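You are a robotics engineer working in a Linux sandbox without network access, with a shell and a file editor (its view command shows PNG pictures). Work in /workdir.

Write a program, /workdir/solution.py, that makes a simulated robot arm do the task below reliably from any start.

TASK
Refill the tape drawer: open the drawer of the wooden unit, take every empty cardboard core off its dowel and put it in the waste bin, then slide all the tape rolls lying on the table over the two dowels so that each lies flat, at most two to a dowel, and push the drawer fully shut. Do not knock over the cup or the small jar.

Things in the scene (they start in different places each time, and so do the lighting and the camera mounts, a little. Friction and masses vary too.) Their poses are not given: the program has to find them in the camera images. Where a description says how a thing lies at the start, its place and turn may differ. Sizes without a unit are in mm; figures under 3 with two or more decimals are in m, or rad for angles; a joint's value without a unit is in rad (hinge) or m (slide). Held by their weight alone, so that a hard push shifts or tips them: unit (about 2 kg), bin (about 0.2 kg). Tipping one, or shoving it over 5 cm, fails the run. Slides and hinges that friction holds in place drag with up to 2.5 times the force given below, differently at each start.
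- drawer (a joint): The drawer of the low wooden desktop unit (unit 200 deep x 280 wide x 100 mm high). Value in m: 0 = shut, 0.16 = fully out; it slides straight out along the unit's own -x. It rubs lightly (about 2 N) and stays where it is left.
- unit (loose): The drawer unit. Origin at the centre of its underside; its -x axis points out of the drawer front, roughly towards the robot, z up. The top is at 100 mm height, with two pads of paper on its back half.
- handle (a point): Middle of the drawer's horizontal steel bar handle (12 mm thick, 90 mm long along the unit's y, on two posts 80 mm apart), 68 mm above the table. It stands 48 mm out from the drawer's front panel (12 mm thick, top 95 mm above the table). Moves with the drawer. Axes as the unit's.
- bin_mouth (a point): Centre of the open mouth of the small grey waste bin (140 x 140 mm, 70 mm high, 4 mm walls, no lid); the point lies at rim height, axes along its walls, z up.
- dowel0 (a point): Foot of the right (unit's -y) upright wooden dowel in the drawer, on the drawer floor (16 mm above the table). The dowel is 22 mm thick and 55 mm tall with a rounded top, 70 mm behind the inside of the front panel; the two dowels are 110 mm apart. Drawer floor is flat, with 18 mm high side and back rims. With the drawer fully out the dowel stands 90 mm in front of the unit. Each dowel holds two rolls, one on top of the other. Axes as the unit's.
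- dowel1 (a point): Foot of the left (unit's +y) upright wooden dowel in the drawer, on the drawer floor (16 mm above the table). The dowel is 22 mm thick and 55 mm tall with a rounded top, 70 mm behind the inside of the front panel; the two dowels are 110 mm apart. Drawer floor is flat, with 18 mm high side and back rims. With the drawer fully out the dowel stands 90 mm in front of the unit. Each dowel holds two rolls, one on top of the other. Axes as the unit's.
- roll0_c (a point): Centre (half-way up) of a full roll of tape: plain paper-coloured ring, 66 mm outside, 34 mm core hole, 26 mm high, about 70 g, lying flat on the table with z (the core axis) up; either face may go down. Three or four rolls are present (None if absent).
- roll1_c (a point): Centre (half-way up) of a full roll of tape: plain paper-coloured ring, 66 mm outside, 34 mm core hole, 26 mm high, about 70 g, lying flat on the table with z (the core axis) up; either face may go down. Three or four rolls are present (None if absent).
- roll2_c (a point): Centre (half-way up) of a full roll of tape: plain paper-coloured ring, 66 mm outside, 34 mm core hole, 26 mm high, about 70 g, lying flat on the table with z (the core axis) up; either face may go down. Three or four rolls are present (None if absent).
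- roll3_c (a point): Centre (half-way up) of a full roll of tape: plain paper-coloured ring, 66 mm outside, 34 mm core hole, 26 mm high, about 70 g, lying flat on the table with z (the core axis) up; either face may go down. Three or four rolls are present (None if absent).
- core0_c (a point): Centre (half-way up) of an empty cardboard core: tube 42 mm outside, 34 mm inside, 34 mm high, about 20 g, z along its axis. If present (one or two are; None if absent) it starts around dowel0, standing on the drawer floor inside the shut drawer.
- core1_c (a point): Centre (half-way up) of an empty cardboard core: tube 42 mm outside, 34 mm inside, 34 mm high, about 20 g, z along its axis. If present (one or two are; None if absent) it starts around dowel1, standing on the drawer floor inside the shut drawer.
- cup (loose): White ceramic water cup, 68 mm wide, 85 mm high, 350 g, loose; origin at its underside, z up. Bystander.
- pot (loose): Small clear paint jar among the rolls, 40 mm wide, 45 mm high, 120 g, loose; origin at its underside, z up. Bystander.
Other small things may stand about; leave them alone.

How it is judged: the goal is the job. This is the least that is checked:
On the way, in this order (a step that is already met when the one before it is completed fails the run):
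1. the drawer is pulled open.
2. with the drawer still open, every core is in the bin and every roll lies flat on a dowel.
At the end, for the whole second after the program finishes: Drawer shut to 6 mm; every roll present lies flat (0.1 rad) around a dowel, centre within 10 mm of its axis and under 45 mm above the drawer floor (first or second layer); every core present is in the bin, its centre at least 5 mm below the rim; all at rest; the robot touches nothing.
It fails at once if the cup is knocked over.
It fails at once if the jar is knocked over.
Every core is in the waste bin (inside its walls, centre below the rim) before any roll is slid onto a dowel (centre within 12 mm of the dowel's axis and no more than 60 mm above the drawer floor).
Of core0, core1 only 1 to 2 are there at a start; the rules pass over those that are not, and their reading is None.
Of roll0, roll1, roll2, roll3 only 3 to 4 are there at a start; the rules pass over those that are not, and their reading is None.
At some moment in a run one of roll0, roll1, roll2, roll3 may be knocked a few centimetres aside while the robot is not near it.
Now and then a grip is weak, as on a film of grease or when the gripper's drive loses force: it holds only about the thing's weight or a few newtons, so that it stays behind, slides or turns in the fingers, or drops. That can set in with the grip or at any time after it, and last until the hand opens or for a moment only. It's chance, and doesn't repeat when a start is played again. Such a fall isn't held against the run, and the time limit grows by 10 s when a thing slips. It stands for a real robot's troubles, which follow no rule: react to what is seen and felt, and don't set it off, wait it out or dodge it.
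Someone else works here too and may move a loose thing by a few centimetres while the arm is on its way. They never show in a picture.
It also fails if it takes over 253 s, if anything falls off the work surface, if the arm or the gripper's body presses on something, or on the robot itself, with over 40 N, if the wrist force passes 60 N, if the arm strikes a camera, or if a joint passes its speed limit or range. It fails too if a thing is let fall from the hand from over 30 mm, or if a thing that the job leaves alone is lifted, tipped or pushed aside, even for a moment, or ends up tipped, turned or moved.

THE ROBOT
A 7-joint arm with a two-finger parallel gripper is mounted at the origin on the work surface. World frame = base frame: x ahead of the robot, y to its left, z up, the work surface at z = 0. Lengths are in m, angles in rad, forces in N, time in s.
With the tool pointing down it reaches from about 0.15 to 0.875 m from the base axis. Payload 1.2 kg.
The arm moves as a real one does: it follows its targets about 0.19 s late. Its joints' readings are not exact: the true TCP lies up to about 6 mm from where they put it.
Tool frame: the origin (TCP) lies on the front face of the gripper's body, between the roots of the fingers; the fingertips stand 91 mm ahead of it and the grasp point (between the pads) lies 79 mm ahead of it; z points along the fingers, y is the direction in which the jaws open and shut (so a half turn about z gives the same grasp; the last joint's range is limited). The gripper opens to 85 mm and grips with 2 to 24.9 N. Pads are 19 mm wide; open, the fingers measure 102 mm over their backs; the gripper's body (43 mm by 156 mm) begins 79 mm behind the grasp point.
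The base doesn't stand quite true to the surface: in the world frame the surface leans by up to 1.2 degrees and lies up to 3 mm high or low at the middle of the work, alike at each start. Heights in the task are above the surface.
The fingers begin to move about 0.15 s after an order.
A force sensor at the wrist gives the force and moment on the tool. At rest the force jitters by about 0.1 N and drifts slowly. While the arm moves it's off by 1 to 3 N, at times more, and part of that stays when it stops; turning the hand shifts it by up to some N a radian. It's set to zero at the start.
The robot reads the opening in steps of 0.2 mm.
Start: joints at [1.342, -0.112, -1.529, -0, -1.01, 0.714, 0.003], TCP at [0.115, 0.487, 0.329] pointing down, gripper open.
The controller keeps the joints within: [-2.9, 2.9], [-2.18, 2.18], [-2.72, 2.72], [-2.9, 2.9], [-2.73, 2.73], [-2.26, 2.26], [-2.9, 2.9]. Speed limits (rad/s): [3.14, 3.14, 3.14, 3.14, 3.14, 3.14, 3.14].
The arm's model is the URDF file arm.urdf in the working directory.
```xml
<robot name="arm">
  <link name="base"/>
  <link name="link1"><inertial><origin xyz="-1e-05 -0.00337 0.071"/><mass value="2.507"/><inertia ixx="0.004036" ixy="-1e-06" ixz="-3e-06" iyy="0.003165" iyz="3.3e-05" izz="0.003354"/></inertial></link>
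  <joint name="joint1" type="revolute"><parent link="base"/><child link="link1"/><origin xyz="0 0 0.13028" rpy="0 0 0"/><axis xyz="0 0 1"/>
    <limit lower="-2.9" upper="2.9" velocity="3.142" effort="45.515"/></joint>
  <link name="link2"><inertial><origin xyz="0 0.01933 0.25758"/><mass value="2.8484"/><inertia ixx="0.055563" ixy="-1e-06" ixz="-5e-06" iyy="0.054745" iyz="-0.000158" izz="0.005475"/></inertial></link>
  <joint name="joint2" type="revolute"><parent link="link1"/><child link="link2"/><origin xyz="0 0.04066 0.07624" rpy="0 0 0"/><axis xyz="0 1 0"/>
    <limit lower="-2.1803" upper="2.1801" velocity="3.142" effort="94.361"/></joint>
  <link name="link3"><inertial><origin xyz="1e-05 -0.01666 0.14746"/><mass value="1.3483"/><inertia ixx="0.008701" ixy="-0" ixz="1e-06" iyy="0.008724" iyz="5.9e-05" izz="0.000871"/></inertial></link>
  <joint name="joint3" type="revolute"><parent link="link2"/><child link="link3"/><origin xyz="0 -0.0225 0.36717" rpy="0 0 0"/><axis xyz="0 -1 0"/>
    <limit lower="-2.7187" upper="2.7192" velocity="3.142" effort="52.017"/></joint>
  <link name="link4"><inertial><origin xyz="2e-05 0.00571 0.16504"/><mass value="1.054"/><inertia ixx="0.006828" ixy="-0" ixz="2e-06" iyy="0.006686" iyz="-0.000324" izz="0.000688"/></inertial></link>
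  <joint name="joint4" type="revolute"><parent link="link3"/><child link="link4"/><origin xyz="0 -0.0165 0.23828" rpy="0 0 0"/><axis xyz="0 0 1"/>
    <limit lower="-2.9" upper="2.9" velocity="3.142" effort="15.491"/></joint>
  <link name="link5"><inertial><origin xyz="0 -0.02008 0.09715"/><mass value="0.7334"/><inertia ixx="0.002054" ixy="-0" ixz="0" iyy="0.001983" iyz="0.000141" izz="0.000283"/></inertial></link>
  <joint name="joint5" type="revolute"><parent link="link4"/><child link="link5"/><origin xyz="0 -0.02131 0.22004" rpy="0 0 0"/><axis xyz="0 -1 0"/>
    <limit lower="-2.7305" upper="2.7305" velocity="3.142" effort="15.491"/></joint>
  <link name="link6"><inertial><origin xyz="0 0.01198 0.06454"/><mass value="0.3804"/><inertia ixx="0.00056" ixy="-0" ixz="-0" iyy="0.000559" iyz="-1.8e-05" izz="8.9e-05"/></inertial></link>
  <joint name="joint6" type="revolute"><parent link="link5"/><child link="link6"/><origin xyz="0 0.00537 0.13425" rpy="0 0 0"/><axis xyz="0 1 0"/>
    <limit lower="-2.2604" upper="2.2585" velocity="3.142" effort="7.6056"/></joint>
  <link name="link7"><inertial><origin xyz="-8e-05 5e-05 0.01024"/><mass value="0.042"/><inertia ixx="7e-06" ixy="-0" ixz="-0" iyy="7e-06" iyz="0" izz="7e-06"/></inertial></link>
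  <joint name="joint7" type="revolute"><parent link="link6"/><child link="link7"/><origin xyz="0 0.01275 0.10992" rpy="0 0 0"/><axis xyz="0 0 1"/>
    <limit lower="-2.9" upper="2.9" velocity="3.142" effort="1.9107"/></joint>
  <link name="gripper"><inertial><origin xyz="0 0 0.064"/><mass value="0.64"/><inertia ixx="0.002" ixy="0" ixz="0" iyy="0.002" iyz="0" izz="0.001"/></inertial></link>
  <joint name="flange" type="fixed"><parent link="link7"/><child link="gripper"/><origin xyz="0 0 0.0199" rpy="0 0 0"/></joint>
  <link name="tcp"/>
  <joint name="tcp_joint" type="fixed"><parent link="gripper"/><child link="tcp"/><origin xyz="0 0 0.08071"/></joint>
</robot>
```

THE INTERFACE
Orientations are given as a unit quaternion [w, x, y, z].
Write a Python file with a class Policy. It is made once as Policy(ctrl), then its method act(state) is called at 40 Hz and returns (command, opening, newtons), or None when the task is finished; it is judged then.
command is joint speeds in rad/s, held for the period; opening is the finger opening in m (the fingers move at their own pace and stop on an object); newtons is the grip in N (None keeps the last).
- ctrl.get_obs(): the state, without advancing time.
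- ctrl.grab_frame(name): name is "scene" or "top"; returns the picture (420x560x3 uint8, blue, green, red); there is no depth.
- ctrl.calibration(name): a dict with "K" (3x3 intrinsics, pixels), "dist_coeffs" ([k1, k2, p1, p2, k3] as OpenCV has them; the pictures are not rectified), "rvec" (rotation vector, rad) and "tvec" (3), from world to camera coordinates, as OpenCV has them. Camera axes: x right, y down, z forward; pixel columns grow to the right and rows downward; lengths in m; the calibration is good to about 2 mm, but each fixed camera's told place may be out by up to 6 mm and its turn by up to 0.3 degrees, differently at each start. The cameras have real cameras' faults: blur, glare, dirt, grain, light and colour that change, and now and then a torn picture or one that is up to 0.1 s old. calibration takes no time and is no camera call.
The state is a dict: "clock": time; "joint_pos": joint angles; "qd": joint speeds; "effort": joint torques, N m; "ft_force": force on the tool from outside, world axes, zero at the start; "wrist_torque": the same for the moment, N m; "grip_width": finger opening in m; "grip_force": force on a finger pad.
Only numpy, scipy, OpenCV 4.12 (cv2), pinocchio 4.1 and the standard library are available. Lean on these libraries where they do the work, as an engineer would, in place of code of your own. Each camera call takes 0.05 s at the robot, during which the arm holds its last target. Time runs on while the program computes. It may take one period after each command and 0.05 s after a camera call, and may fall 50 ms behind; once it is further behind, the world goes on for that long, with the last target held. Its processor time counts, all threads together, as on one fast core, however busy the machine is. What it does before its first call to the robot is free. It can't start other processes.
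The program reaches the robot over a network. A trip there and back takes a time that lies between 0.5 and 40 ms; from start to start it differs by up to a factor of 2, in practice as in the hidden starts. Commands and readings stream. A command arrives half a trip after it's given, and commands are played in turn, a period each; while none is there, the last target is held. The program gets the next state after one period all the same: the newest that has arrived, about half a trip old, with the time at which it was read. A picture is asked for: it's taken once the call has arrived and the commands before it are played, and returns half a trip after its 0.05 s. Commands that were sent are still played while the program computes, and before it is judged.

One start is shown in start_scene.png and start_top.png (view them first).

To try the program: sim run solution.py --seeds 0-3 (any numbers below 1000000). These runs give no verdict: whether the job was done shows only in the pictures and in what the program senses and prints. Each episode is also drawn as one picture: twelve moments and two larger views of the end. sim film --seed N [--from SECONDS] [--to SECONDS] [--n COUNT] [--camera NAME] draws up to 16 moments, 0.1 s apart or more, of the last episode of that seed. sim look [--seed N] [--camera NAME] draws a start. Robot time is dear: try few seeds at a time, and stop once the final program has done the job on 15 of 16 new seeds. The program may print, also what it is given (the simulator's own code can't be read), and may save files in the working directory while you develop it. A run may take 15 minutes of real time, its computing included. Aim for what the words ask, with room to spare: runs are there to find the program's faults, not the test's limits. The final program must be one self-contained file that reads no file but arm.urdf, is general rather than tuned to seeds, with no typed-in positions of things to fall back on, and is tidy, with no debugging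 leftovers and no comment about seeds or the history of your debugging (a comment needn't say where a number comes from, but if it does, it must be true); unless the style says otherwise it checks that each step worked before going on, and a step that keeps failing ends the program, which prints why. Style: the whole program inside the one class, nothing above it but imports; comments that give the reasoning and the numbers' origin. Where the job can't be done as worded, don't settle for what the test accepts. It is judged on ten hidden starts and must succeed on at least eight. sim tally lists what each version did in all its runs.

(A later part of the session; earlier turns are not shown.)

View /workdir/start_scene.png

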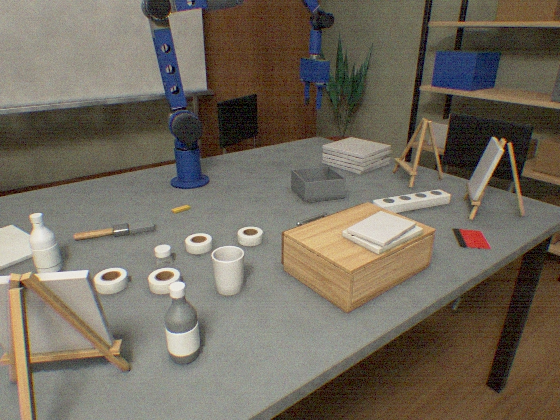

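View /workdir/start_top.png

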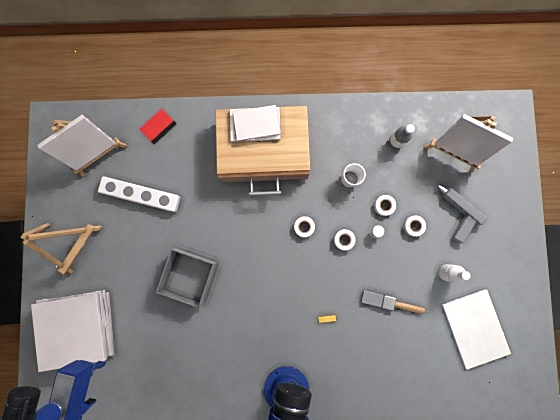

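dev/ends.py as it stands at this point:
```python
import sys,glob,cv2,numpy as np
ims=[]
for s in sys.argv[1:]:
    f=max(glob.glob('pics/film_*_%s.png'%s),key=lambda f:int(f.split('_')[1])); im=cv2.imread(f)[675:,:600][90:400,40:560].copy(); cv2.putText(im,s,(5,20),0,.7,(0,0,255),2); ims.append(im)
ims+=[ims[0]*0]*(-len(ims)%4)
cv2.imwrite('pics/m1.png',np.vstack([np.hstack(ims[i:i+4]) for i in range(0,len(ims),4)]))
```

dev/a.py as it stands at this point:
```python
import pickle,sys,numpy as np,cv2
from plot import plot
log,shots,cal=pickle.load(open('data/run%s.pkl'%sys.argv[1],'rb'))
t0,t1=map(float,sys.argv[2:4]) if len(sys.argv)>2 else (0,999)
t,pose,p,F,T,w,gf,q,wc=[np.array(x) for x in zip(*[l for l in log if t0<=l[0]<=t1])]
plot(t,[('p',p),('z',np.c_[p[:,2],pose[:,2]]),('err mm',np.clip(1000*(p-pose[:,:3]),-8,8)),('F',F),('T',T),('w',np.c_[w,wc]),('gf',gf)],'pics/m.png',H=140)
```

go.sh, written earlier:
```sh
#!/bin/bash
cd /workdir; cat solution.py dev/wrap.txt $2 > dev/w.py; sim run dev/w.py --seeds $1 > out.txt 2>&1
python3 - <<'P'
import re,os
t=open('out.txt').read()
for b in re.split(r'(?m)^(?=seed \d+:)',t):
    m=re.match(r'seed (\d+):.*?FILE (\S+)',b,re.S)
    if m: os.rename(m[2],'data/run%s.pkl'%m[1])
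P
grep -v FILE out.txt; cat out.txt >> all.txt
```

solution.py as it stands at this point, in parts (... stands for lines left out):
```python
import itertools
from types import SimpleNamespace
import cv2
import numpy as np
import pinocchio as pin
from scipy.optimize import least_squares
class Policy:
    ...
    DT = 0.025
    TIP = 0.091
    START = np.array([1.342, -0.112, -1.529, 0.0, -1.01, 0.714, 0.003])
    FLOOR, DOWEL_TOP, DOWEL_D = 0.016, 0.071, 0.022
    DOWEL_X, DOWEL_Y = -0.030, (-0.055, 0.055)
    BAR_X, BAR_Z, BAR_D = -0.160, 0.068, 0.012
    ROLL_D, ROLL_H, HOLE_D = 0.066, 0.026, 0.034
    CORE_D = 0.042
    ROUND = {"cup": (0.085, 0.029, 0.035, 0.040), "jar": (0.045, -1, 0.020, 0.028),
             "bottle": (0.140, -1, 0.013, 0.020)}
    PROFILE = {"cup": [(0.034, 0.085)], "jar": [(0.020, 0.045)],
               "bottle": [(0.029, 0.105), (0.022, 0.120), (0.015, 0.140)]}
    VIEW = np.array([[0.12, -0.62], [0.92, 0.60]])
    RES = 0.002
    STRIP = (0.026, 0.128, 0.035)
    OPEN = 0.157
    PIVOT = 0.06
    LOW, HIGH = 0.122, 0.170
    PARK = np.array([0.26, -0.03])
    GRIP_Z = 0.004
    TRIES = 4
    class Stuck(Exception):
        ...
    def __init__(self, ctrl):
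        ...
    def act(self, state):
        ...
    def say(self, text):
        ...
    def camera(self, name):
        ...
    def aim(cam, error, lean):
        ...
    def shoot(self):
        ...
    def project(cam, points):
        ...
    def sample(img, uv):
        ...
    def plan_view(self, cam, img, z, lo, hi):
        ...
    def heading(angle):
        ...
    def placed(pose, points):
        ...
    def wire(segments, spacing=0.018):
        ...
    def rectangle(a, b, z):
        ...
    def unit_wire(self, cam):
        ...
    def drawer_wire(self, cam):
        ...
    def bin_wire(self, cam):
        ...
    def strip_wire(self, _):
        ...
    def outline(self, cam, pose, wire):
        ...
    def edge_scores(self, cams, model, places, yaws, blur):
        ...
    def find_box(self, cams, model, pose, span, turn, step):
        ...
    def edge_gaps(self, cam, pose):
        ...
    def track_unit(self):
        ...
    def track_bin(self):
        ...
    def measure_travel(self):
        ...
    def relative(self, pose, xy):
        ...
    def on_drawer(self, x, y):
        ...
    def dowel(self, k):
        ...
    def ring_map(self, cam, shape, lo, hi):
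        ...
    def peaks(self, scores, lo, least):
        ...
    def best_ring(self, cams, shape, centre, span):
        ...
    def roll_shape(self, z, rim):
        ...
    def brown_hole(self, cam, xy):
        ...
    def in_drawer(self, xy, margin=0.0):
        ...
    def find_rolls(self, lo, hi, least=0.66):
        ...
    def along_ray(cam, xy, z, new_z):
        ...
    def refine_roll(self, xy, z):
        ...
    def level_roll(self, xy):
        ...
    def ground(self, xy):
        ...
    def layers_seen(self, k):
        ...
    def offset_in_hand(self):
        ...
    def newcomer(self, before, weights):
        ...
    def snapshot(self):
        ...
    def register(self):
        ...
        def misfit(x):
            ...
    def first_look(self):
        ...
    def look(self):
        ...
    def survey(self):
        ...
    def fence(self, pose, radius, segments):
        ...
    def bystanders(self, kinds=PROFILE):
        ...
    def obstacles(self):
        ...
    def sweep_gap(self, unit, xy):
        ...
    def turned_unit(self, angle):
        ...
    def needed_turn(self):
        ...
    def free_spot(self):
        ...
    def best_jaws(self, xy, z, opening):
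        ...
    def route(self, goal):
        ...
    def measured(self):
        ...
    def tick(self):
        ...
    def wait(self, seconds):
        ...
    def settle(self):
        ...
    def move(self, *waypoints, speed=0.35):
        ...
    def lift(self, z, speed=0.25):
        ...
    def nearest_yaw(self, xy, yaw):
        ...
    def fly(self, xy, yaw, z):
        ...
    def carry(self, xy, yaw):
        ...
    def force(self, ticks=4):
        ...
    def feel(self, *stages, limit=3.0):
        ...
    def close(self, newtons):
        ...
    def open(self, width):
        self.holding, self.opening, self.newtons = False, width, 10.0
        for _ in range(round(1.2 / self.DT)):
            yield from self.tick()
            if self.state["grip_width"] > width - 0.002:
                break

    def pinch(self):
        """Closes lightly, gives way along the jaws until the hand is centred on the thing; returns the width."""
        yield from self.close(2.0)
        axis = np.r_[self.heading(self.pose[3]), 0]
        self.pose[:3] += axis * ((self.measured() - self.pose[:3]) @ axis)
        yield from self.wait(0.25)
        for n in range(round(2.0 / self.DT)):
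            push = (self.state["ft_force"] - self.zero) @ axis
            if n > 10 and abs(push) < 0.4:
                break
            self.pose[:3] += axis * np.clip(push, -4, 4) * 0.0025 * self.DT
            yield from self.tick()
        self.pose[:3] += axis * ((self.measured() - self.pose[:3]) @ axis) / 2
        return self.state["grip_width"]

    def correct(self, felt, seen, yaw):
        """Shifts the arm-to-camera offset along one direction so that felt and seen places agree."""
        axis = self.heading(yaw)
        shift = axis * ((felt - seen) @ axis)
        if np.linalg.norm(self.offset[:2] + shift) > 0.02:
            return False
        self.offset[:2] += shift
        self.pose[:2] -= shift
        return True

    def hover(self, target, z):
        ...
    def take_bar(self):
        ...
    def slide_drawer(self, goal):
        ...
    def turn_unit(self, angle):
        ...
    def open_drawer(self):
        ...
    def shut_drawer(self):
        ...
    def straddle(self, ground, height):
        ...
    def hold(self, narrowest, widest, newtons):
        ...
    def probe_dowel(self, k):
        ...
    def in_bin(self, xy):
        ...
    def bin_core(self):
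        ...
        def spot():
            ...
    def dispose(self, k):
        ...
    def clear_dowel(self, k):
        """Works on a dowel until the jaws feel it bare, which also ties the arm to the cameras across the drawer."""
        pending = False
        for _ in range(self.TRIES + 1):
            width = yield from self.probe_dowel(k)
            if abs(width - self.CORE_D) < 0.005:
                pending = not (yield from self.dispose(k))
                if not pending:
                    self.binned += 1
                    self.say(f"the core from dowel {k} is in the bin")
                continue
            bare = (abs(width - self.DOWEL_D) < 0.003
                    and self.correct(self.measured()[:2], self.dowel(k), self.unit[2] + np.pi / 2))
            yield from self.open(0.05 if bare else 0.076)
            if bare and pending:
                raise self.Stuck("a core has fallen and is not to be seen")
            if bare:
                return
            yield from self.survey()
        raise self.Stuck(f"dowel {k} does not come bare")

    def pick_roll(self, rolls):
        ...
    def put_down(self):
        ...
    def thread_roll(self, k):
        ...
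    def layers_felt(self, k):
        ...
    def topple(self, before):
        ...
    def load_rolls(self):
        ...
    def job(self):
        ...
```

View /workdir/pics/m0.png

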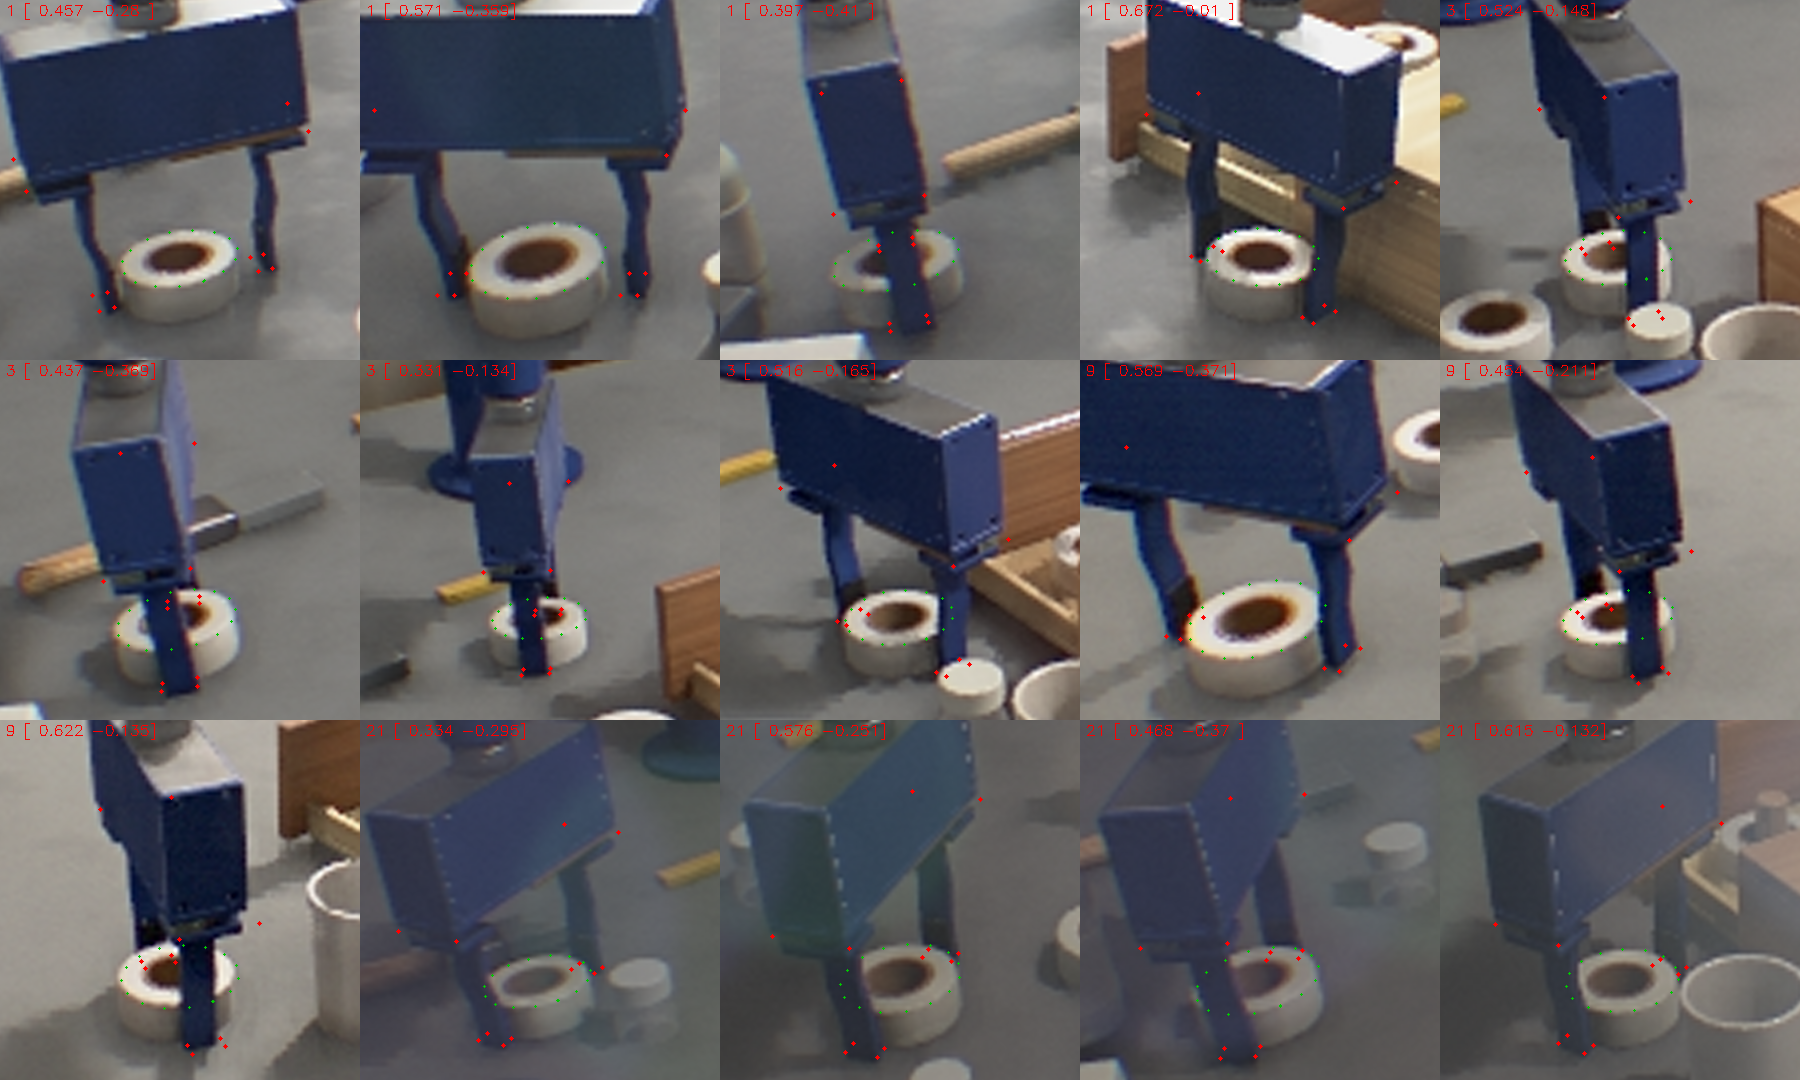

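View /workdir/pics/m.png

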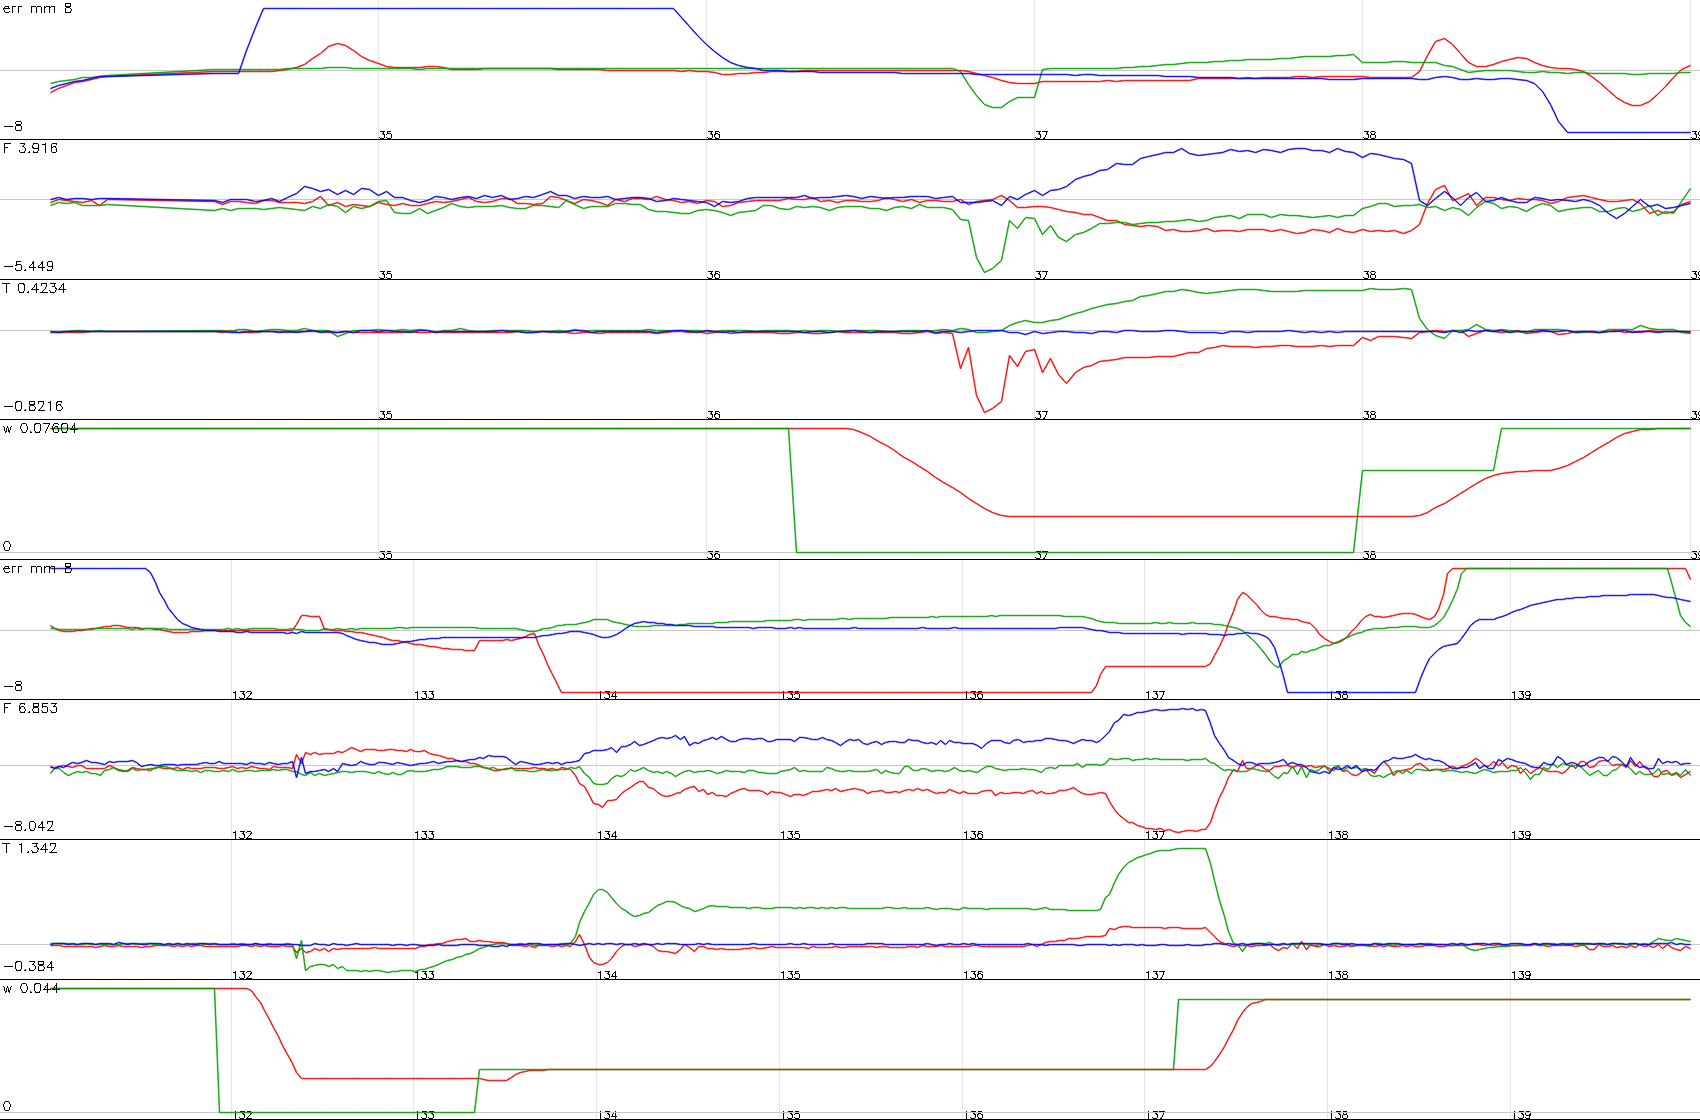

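```bash
cd /workdir; python3 - <<'E'
import pickle,numpy as np
np.set_printoptions(precision=4,suppress=True)
for i in (21,9):
  log,shots,cal=pickle.load(open('data/run%d.pkl'%i,'rb'))
  for a,s in zip(shots[1:],shots[2:]):
    if np.abs(s['unit']-a['unit']).max()>.002 if a['unit'] is not None else 1: print(i,'seen at %.1f'%a['st']['clock'],s['unit'],s['unit']-a['unit'])
E
```

```text
21 seen at 4.1 [ 0.7562  0.0643 -0.079 ] [-0.0004 -0.0002  0.0026]
21 seen at 40.1 [ 0.7557  0.0643 -0.096 ] [-0.001  -0.0001 -0.0163]
21 seen at 79.7 [ 0.7556  0.0643 -0.0956] [-0.0006 -0.0001  0.0023]
21 seen at 127.5 [ 0.7559  0.0643 -0.0969] [-0.0006  0.      0.002 ]
9 seen at 14.7 [0.7572 0.1774 0.0523] [ 0.0014  0.0004 -0.0039]
9 seen at 24.9 [0.7568 0.1773 0.051 ] [-0.0005  0.0002 -0.0026]
9 seen at 39.6 [0.7573 0.1772 0.0346] [-0.0004  0.0001 -0.0176]
9 seen at 49.5 [0.7576 0.1773 0.0371] [ 0.0011 -0.      0.0028]
9 seen at 75.5 [0.7576 0.1772 0.0403] [-0.0002  0.      0.0027]
9 seen at 92.3 [0.7579 0.1771 0.0346] [ 0.0009 -0.0003 -0.0053]
9 seen at 98.2 [0.7574 0.1773 0.0432] [-0.0005  0.0003  0.0086]
9 seen at 105.3 [0.7585 0.1773 0.0385] [ 0.001  -0.     -0.0046]
```

```bash
cd /workdir; python3 - <<'E'
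exec(open('dev/ed.py').read())
rep("    def pinch","    def correct",'''    def pinch(self):
        """Closes slowly and lightly, giving way along the jaws until centred on the thing; returns the width."""
        axis = np.r_[self.heading(self.pose[3]), 0]
        self.opening, self.newtons = self.state["grip_width"], 2.0
        calm = 0
        for _ in range(round(6.0 / self.DT)):
            push = (self.state["ft_force"] - self.zero) @ axis
            if abs(push) < 1.0:
                self.opening = max(self.opening - 0.025 * self.DT, 0.0)
            if abs(push) > 0.4:
                self.pose[:3] += axis * np.clip(push, -3, 3) * 0.003 * self.DT
            stalled = self.opening < max(self.state["grip_width"] - 0.008, 0.001)
            calm = calm + 1 if stalled and abs(push) < 0.6 else 0
            if calm > 5:
                break
            yield from self.tick()
        self.opening = 0.0
        self.pose[:3] += axis * ((self.measured() - self.pose[:3]) @ axis) / 2
        return self.state["grip_width"]

''')
sub('''            bare = (abs(width - self.DOWEL_D) < 0.003
                    and self.correct(self.measured()[:2], self.dowel(k), self.unit[2] + np.pi / 2))
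''','''            bare = abs(width - self.DOWEL_D) < 0.003
            if bare:
                yield from self.look()
                bare = self.correct(self.measured()[:2], self.dowel(k), self.unit[2] + np.pi / 2)
''')
save()
s=open('dev/wrap.txt').read()
s=s.replace("(s.offset*1000).round(1))","str((s.offset*1000).round(1))+' unit '+str(s.unit))")
s=s.replace("'  offset %s'%str((s.offset*1000).round(1))+","'  offset '+str((s.offset*1000).round(1))+")
open('dev/wrap.txt','w').write(s)
E
cat > dev/p_drop.txt <<'E'
Base2=Policy
class Policy(Base2):
    nh=0; was=False; t_drop=1e9; done=()
    def act(s,st):
        r=super().act(st)
        if r is None: return r
        if s.holding and not s.was:
            kind='roll' if st['grip_width']>.055 else 'core'
            s.done+=(kind,); rng=np.random.default_rng(int(s.unit[0]*1e6)+len(s.done))
            if (kind,s.done.count(kind)) in (('core',1),('roll',2)):
                s.t_drop=st['clock']+(rng.uniform(2.2,3.3) if kind=='core' else rng.uniform(2,4)); s.say('WILL DROP %s at %.1f'%(kind,s.t_drop))
        s.was=s.holding
        if s.t_drop<st['clock']<s.t_drop+.3: return r[0],.085,r[2]
        return r
E
time dev/go.sh 2,6,7,8 dev/p_drop.txt
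```

```text
seed 2: ran (150.39 s, 2.38 s of it while the program computed)
  peaks (forces smoothed over 0.04 s; joint_speed as a share of its limit): {'wrist_N': 8.45, 'joint_speed': 0.65}; upsets: ['bin was moved 19 mm at 34.7 s', 'roll3 knocked at 49.6 s']
  printed:
    [  0.0 s] 4 rolls on the table
    [ 16.9 s] drawer is 154 mm open, unit [ 0.6537  0.0897 -0.0821] moved [-0.0004  0.0001]
    [ 16.9 s]   offset [ 3.9 -0.3  0. ] unit [ 0.6537  0.0897 -0.0821]
    [ 25.4 s]   offset [ 3.4 -5.5  0. ] unit [ 0.6535  0.0897 -0.0943]
    [ 31.8 s] WILL DROP core at 34.8
    [ 35.9 s] the thing has slipped out of the hand [0.4009 0.4493 0.1216]
    [ 41.8 s] newcomer [0.442 0.356] 0.420 in bin False
    [ 41.8 s] fetching the fallen core
    [ 46.2 s] touch True [0.4418 0.356  0.0014]
    [ 57.9 s] newcomer [0.3575 0.4392] 0.402 in bin True
    [ 57.9 s] the core from dowel 1 is in the bin
    [ 64.7 s]   offset [ 3.5 -4.5  0. ] unit [ 0.6536  0.0896 -0.0931]
    [ 70.4 s] roll [ 0.3418 -0.3466] 0.0 yaw 2.86 room 0.082 moved False
    [ 72.4 s] touch True [ 0.3417 -0.3465  0.0047]
    [ 78.8 s] in hand -0.0062 score 0.81
    [ 81.7 s] try (0, 0) z 0.0192 seat 0.020 F [-1.3178  0.0915  4.7333]
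    [ 82.0 s] a roll is on dowel 1
    [ 87.1 s] roll [ 0.4642 -0.1018] 0.0 yaw 0.14 room 0.028 moved False
    [ 89.3 s] touch True [ 0.464  -0.1017  0.0019]
    [ 91.1 s] WILL DROP roll at 94.6
    [ 94.6 s] in hand 0.0016 score 0.86
    [ 95.7 s] the thing has slipped out of the hand [0.4637 0.0521 0.088 ]
    [ 96.2 s] try (0, 0) z 0.0711 seat 0.020 F [-0.4337 -0.3526  5.0321]
    [ 99.3 s] seen [1, 1] believed [0, 1]
    [103.1 s] felt 0.04191194715251652
    [108.2 s] roll [ 0.5659 -0.2347] 0.0 yaw 2.93 room 0.027 moved False
    [110.2 s] touch True [ 0.5658 -0.2345  0.0037]
    [116.5 s] in hand -0.0039 score 0.76
    [118.9 s] try (0, 0) z 0.0453 seat 0.046 F [-0.5743 -0.198   3.5478]
    [119.2 s] a roll is on dowel 1
    [124.1 s] roll [ 0.546  -0.1577] 0.0 yaw 1.40 room 0.037 moved False
    [126.2 s] touch True [ 0.5459 -0.1576  0.0031]
    [131.2 s] in hand 0.0017 score 0.86
    [133.5 s] try (0, 0) z 0.0463 seat 0.046 F [-0.5639 -0.4092  3.6507]
    [133.8 s] a roll is on dowel 0
    [149.0 s] drawer is 0.4 mm from shut, unit [ 0.6551  0.0895 -0.091 ]
    [149.0 s] done
seed 6: ran (140.38 s, 1.99 s of it while the program computed)
  peaks (forces smoothed over 0.04 s; joint_speed as a share of its limit): {'wrist_N': 8.05, 'joint_speed': 0.53}; upsets: ['roll0 knocked at 18.4 s']
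  printed:
    [  0.0 s] 3 rolls on the table
    [ 16.6 s] drawer is 158 mm open, unit [ 0.7771  0.132  -0.0182] moved [-0.0002  0.    ]
    [ 16.6 s]   offset [ 6.5 -0.1  0. ] unit [ 0.7771  0.132  -0.0182]
    [ 22.5 s] WILL DROP core at 25.1
    [ 26.1 s] the thing has slipped out of the hand [0.3998 0.3083 0.1257]
    [ 28.5 s] newcomer [0.542 0.176] 0.190 in bin False
    [ 28.5 s] fetching the fallen core
    [ 33.0 s] touch True [0.5418 0.1761 0.0153]
    [ 44.0 s] newcomer [0.3493 0.3482] 0.363 in bin True
    [ 44.0 s] the core from dowel 0 is in the bin
    [ 51.0 s]   offset [6.5 0.2 0. ] unit [ 0.7773  0.1322 -0.0183]
    [ 58.9 s]   offset [6.5 0.4 0. ] unit [ 0.7776  0.1324 -0.0207]
    [ 64.3 s] roll [ 0.3638 -0.2325] 0.0 yaw 1.68 room 0.072 moved False
    [ 66.4 s] touch True [ 0.3638 -0.2324  0.0039]
    [ 72.8 s] in hand -0.0042 score 0.71
    [ 75.6 s] try (0, 0) z 0.0199 seat 0.020 F [ 0.     -1.3538  3.4245]
    [ 75.9 s] a roll is on dowel 1
    [ 81.2 s] roll [ 0.5523 -0.1332] 0.0 yaw 1.26 room 0.068 moved False
    [ 83.3 s] touch True [ 0.5522 -0.1331  0.0027]
    [ 85.2 s] WILL DROP roll at 87.2
    [ 88.2 s] in hand 0.0346 score 0.31
    [ 88.3 s] the thing has slipped out of the hand [0.5884 0.0788 0.1216]
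    [ 89.8 s] try (0, 0) z 0.0710 seat 0.020 F [ 0.1194 -0.7139  4.6041]
    [ 95.5 s] roll [ 0.6506 -0.1891] 0.0 yaw 3.07 room 0.043 moved False
    [ 97.6 s] touch True [ 0.6505 -0.1892  0.0032]
    [103.5 s] in hand -0.0017 score 0.77
    [106.3 s] try (0, 0) z 0.0201 seat 0.020 F [-0.1365 -0.5221  3.2867]
    [106.6 s] a roll is on dowel 0
    [111.7 s] roll [ 0.5787 -0.0702] 0.0 yaw 0.70 room 0.037 moved False
    [113.9 s] touch True [ 0.5785 -0.0703  0.0017]
    [119.2 s] in hand 0.0028 score 0.75
    [121.8 s] try (0, 0) z 0.0444 seat 0.046 F [-0.0668 -0.768   3.9728]
    [122.1 s] a roll is on dowel 1
    [139.0 s] drawer is -1.3 mm from shut, unit [ 0.7778  0.1321 -0.0187]
    [139.0 s] done
seed 7: ran (61.65 s, 1.35 s of it while the program computed)
  peaks (forces smoothed over 0.04 s; joint_speed as a share of its limit): {'wrist_N': 50.41, 'joint_speed': 0.48}; upsets: ['roll1 knocked at 28.1 s']
  printed:
    [  0.0 s] 4 rolls on the table
    [ 15.9 s] drawer is 159 mm open, unit [ 0.7497  0.1062 -0.0527] moved [-0.0005  0.0001]
    [ 15.9 s]   offset [ 6.5 -0.3  0. ] unit [ 0.7497  0.1062 -0.0527]
    [ 23.3 s]   offset [ 6.4 -1.7  0. ] unit [ 0.7499  0.1062 -0.0534]
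    [ 29.7 s] WILL DROP core at 32.1
    [ 33.2 s] the thing has slipped out of the hand [0.4237 0.4061 0.1227]
    [ 35.8 s] newcomer [0.52  0.562] 0.351 in bin False
    [ 35.8 s] fetching the fallen core
    [ 39.0 s] touch True [0.521  0.5609 0.1117]
    [ 42.7 s] newcomer [0.52  0.564] 0.341 in bin False
    [ 42.7 s] fetching the fallen core
    [ 46.3 s] touch True [0.52   0.5641 0.1122]
    [ 50.1 s] newcomer [0.52  0.564] 0.341 in bin False
    [ 50.1 s] fetching the fallen core
    [ 53.3 s] touch True [0.5209 0.5631 0.112 ]
    [ 57.1 s] newcomer [0.52  0.564] 0.341 in bin False
    [ 57.1 s] fetching the fallen core
    [ 60.4 s] touch True [0.5209 0.5631 0.112 ]
    [ 60.4 s] giving up: a fallen core cannot be got into the bin
seed 8: ran (138.92 s, 1.87 s of it while the program computed)
  peaks (forces smoothed over 0.04 s; joint_speed as a share of its limit): {'wrist_N': 8.0, 'joint_speed': 0.51}; upsets: ['roll3 knocked at 14.5 s', 'bin was moved 16 mm at 26.8 s']
  printed:
    [  0.0 s] 3 rolls on the table
    [ 17.4 s] drawer is 154 mm open, unit [0.7838 0.119  0.0548] moved [0.     0.0002]
    [ 17.4 s]   offset [-0.2 -0.   0. ] unit [0.7838 0.119  0.0548]
    [ 23.3 s] WILL DROP core at 25.8
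    [ 26.8 s] the thing has slipped out of the hand [0.4095 0.2513 0.1244]
    [ 29.8 s] newcomer [0.618 0.109] 0.186 in bin False
    [ 29.8 s] fetching the fallen core
    [ 34.1 s] touch True [0.6179 0.1091 0.0166]
    [ 45.4 s] newcomer [0.408 0.371] 0.434 in bin True
    [ 45.4 s] the core from dowel 0 is in the bin
    [ 52.3 s]   offset [-0.3  0.7  0. ] unit [0.7837 0.119  0.0557]
    [ 60.4 s]   offset [-0.3  1.1  0. ] unit [0.7838 0.1191 0.0543]
    [ 66.2 s] roll [ 0.5107 -0.1962] 0.0 yaw 2.86 room 0.067 moved False
    [ 68.2 s] touch True [ 0.5106 -0.1961  0.0031]
    [ 74.4 s] in hand -0.0089 score 0.78
    [ 77.3 s] try (0, 0) z 0.0195 seat 0.020 F [-1.3756  0.8351  4.6812]
    [ 77.6 s] a roll is on dowel 1
    [ 83.3 s] roll [ 0.5924 -0.3155] 0.0 yaw 2.79 room 0.046 moved False
    [ 85.4 s] touch True [ 0.5924 -0.3154  0.0047]
    [ 87.2 s] WILL DROP roll at 89.6
    [ 90.7 s] the thing has slipped out of the hand [0.6052 0.0265 0.1258]
    [ 95.3 s] roll [ 0.5918 -0.1586] 0.0 yaw 2.51 room 0.064 moved False
    [ 97.3 s] touch True [ 0.5917 -0.1585  0.0031]
    [102.7 s] in hand -0.0027 score 0.79
    [105.4 s] try (0, 0) z 0.0206 seat 0.020 F [-0.8988  0.7337  3.4837]
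    [105.7 s] a roll is on dowel 0
    [110.7 s] roll [ 0.4802 -0.0371] 0.0 yaw 1.95 room 0.024 moved False
    [112.9 s] touch True [ 0.4801 -0.037   0.0018]
    [118.0 s] in hand -0.0060 score 0.76
    [120.5 s] try (0, 0) z 0.0457 seat 0.046 F [-1.1611  1.0563  4.565 ]
    [120.8 s] a roll is on dowel 1
    [137.5 s] drawer is -1.6 mm from shut, unit [0.7841 0.119  0.055 ]
    [137.5 s] done
seed 2 drawn, picture: /workdir/pics/film_43_2.png
seed 6 drawn, picture: /workdir/pics/film_43_6.png
seed 7 drawn, picture: /workdir/pics/film_43_7.png
seed 8 drawn, picture: /workdir/pics/film_43_8.png
4 run

real	5m29.758s
user	0m0.069s
sys	0m0.010s
```

View /workdir/pics/film_43_7.png

```bash
cd /workdir; python3 dev/ends.py 2 6 7 8; python3 dev/a.py 2 19 26
```

View /workdir/pics/m1.png

View /workdir/pics/m.png

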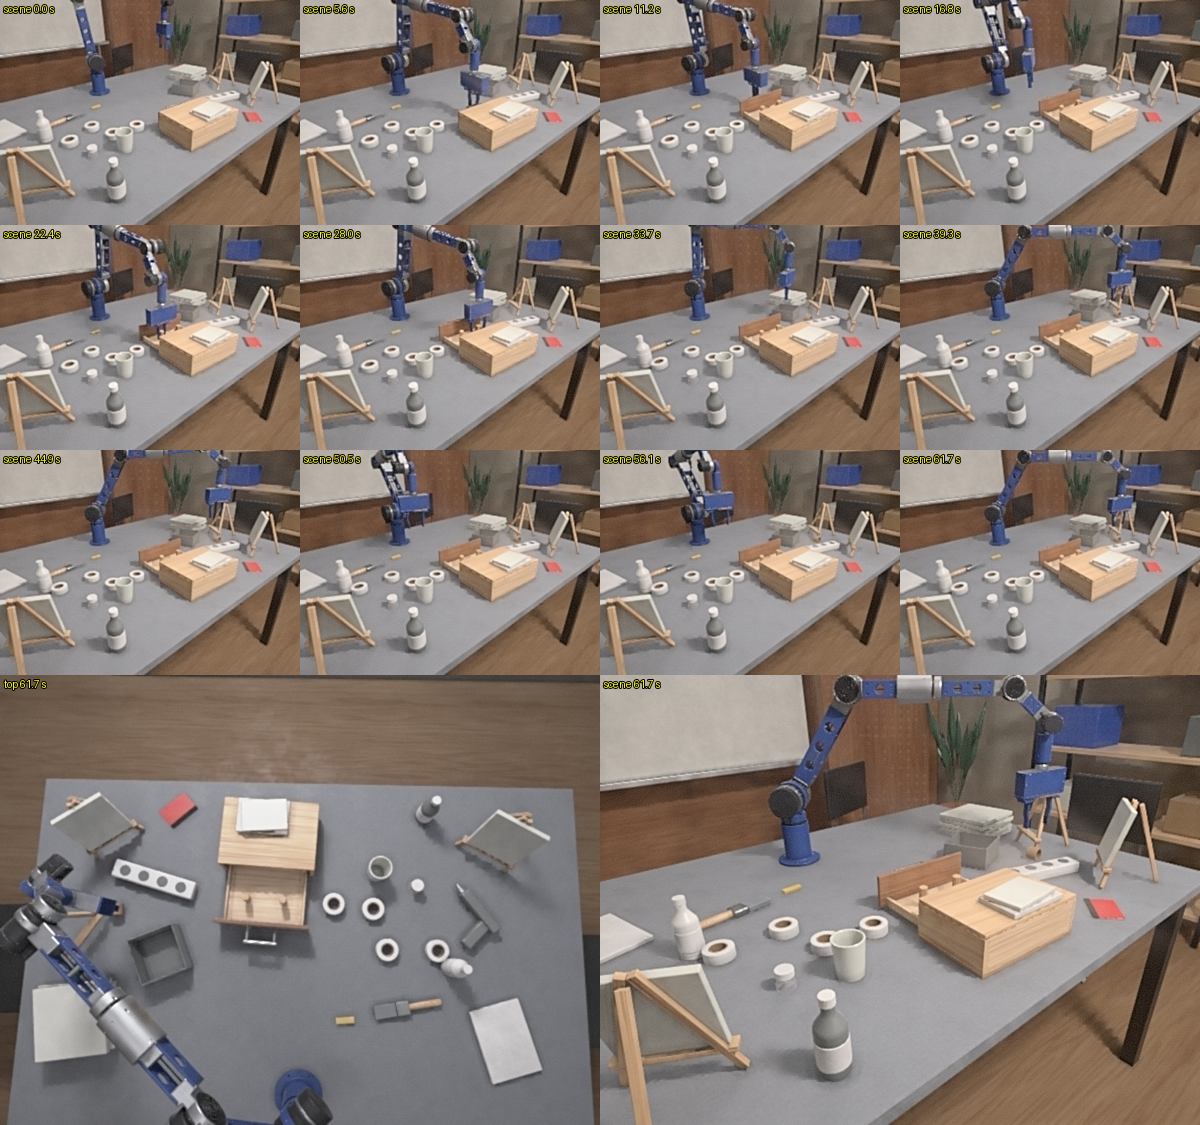

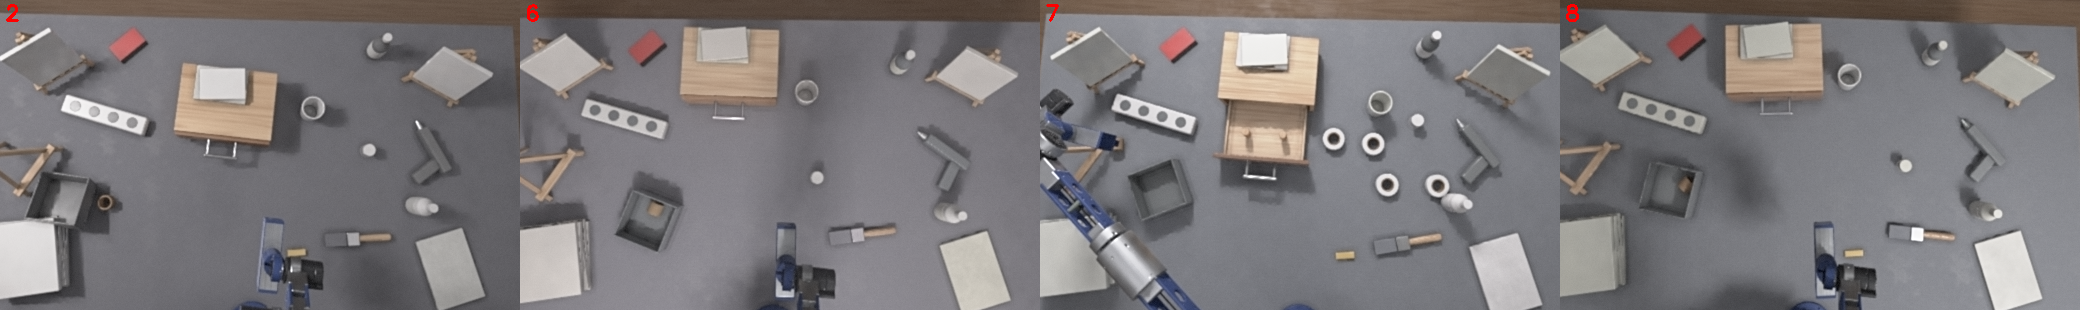

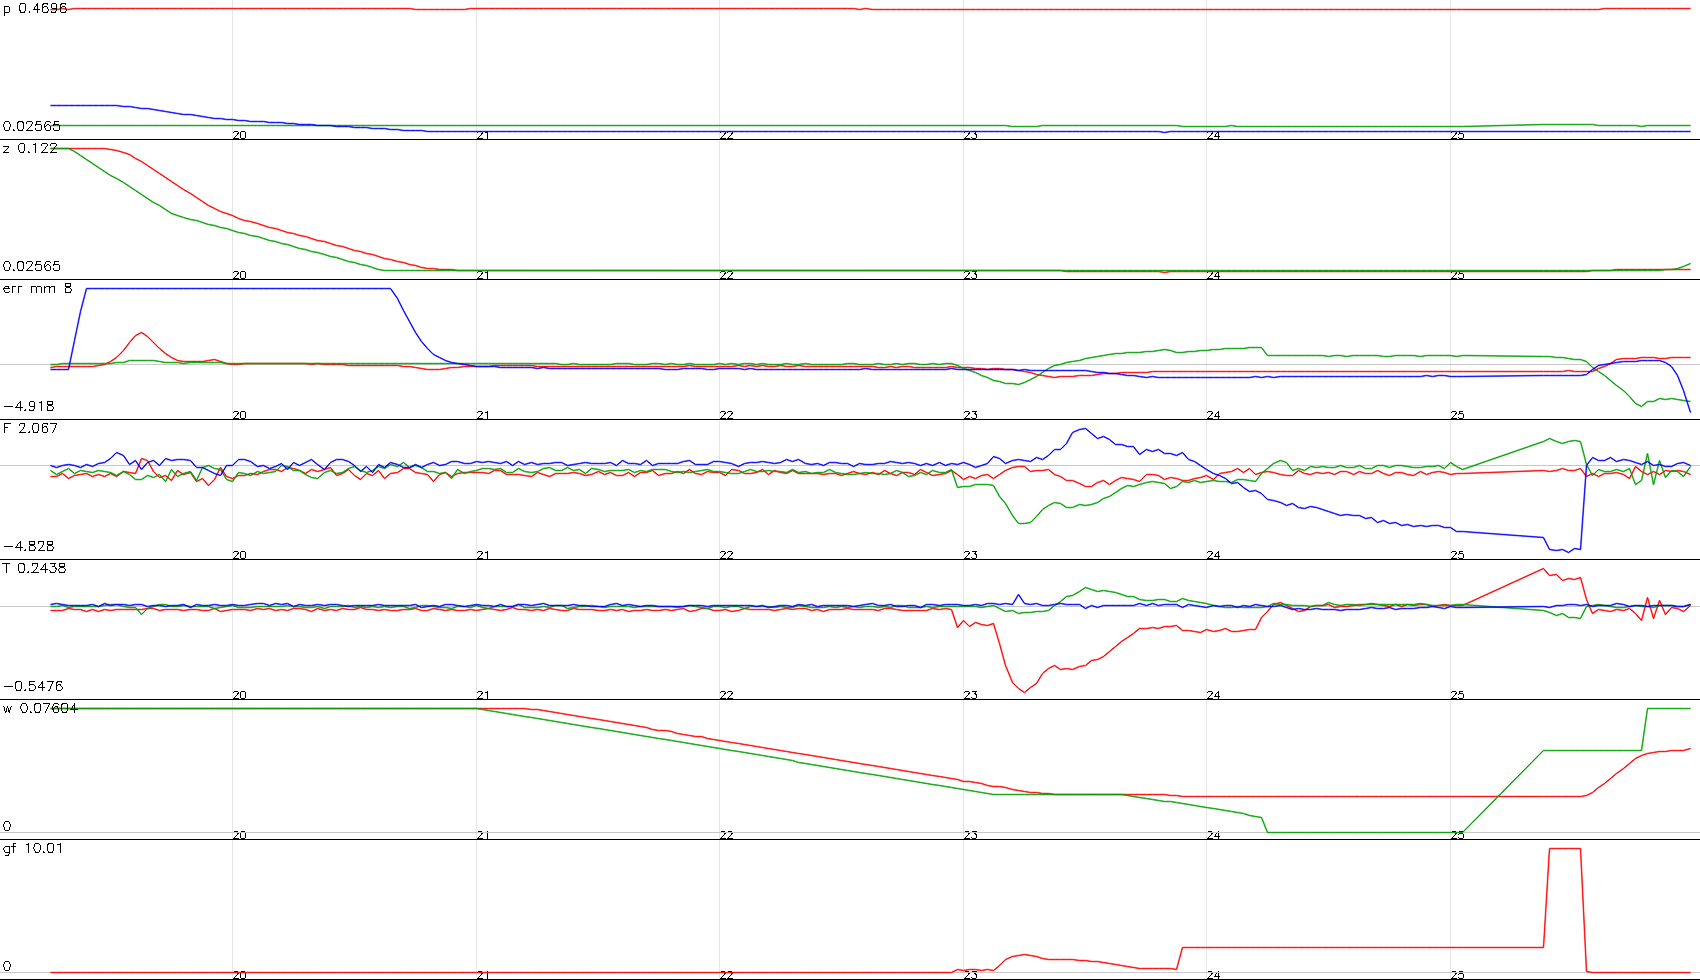

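```bash
cd /workdir; sim film --seed 2 --from 33 --to 57 --n 16 --camera top; python3 dev/a.py 2 33 58
```

```text
picture: /workdir/pics/part_0_2.png
```

View /workdir/pics/part_0_2.png

View /workdir/pics/m.png

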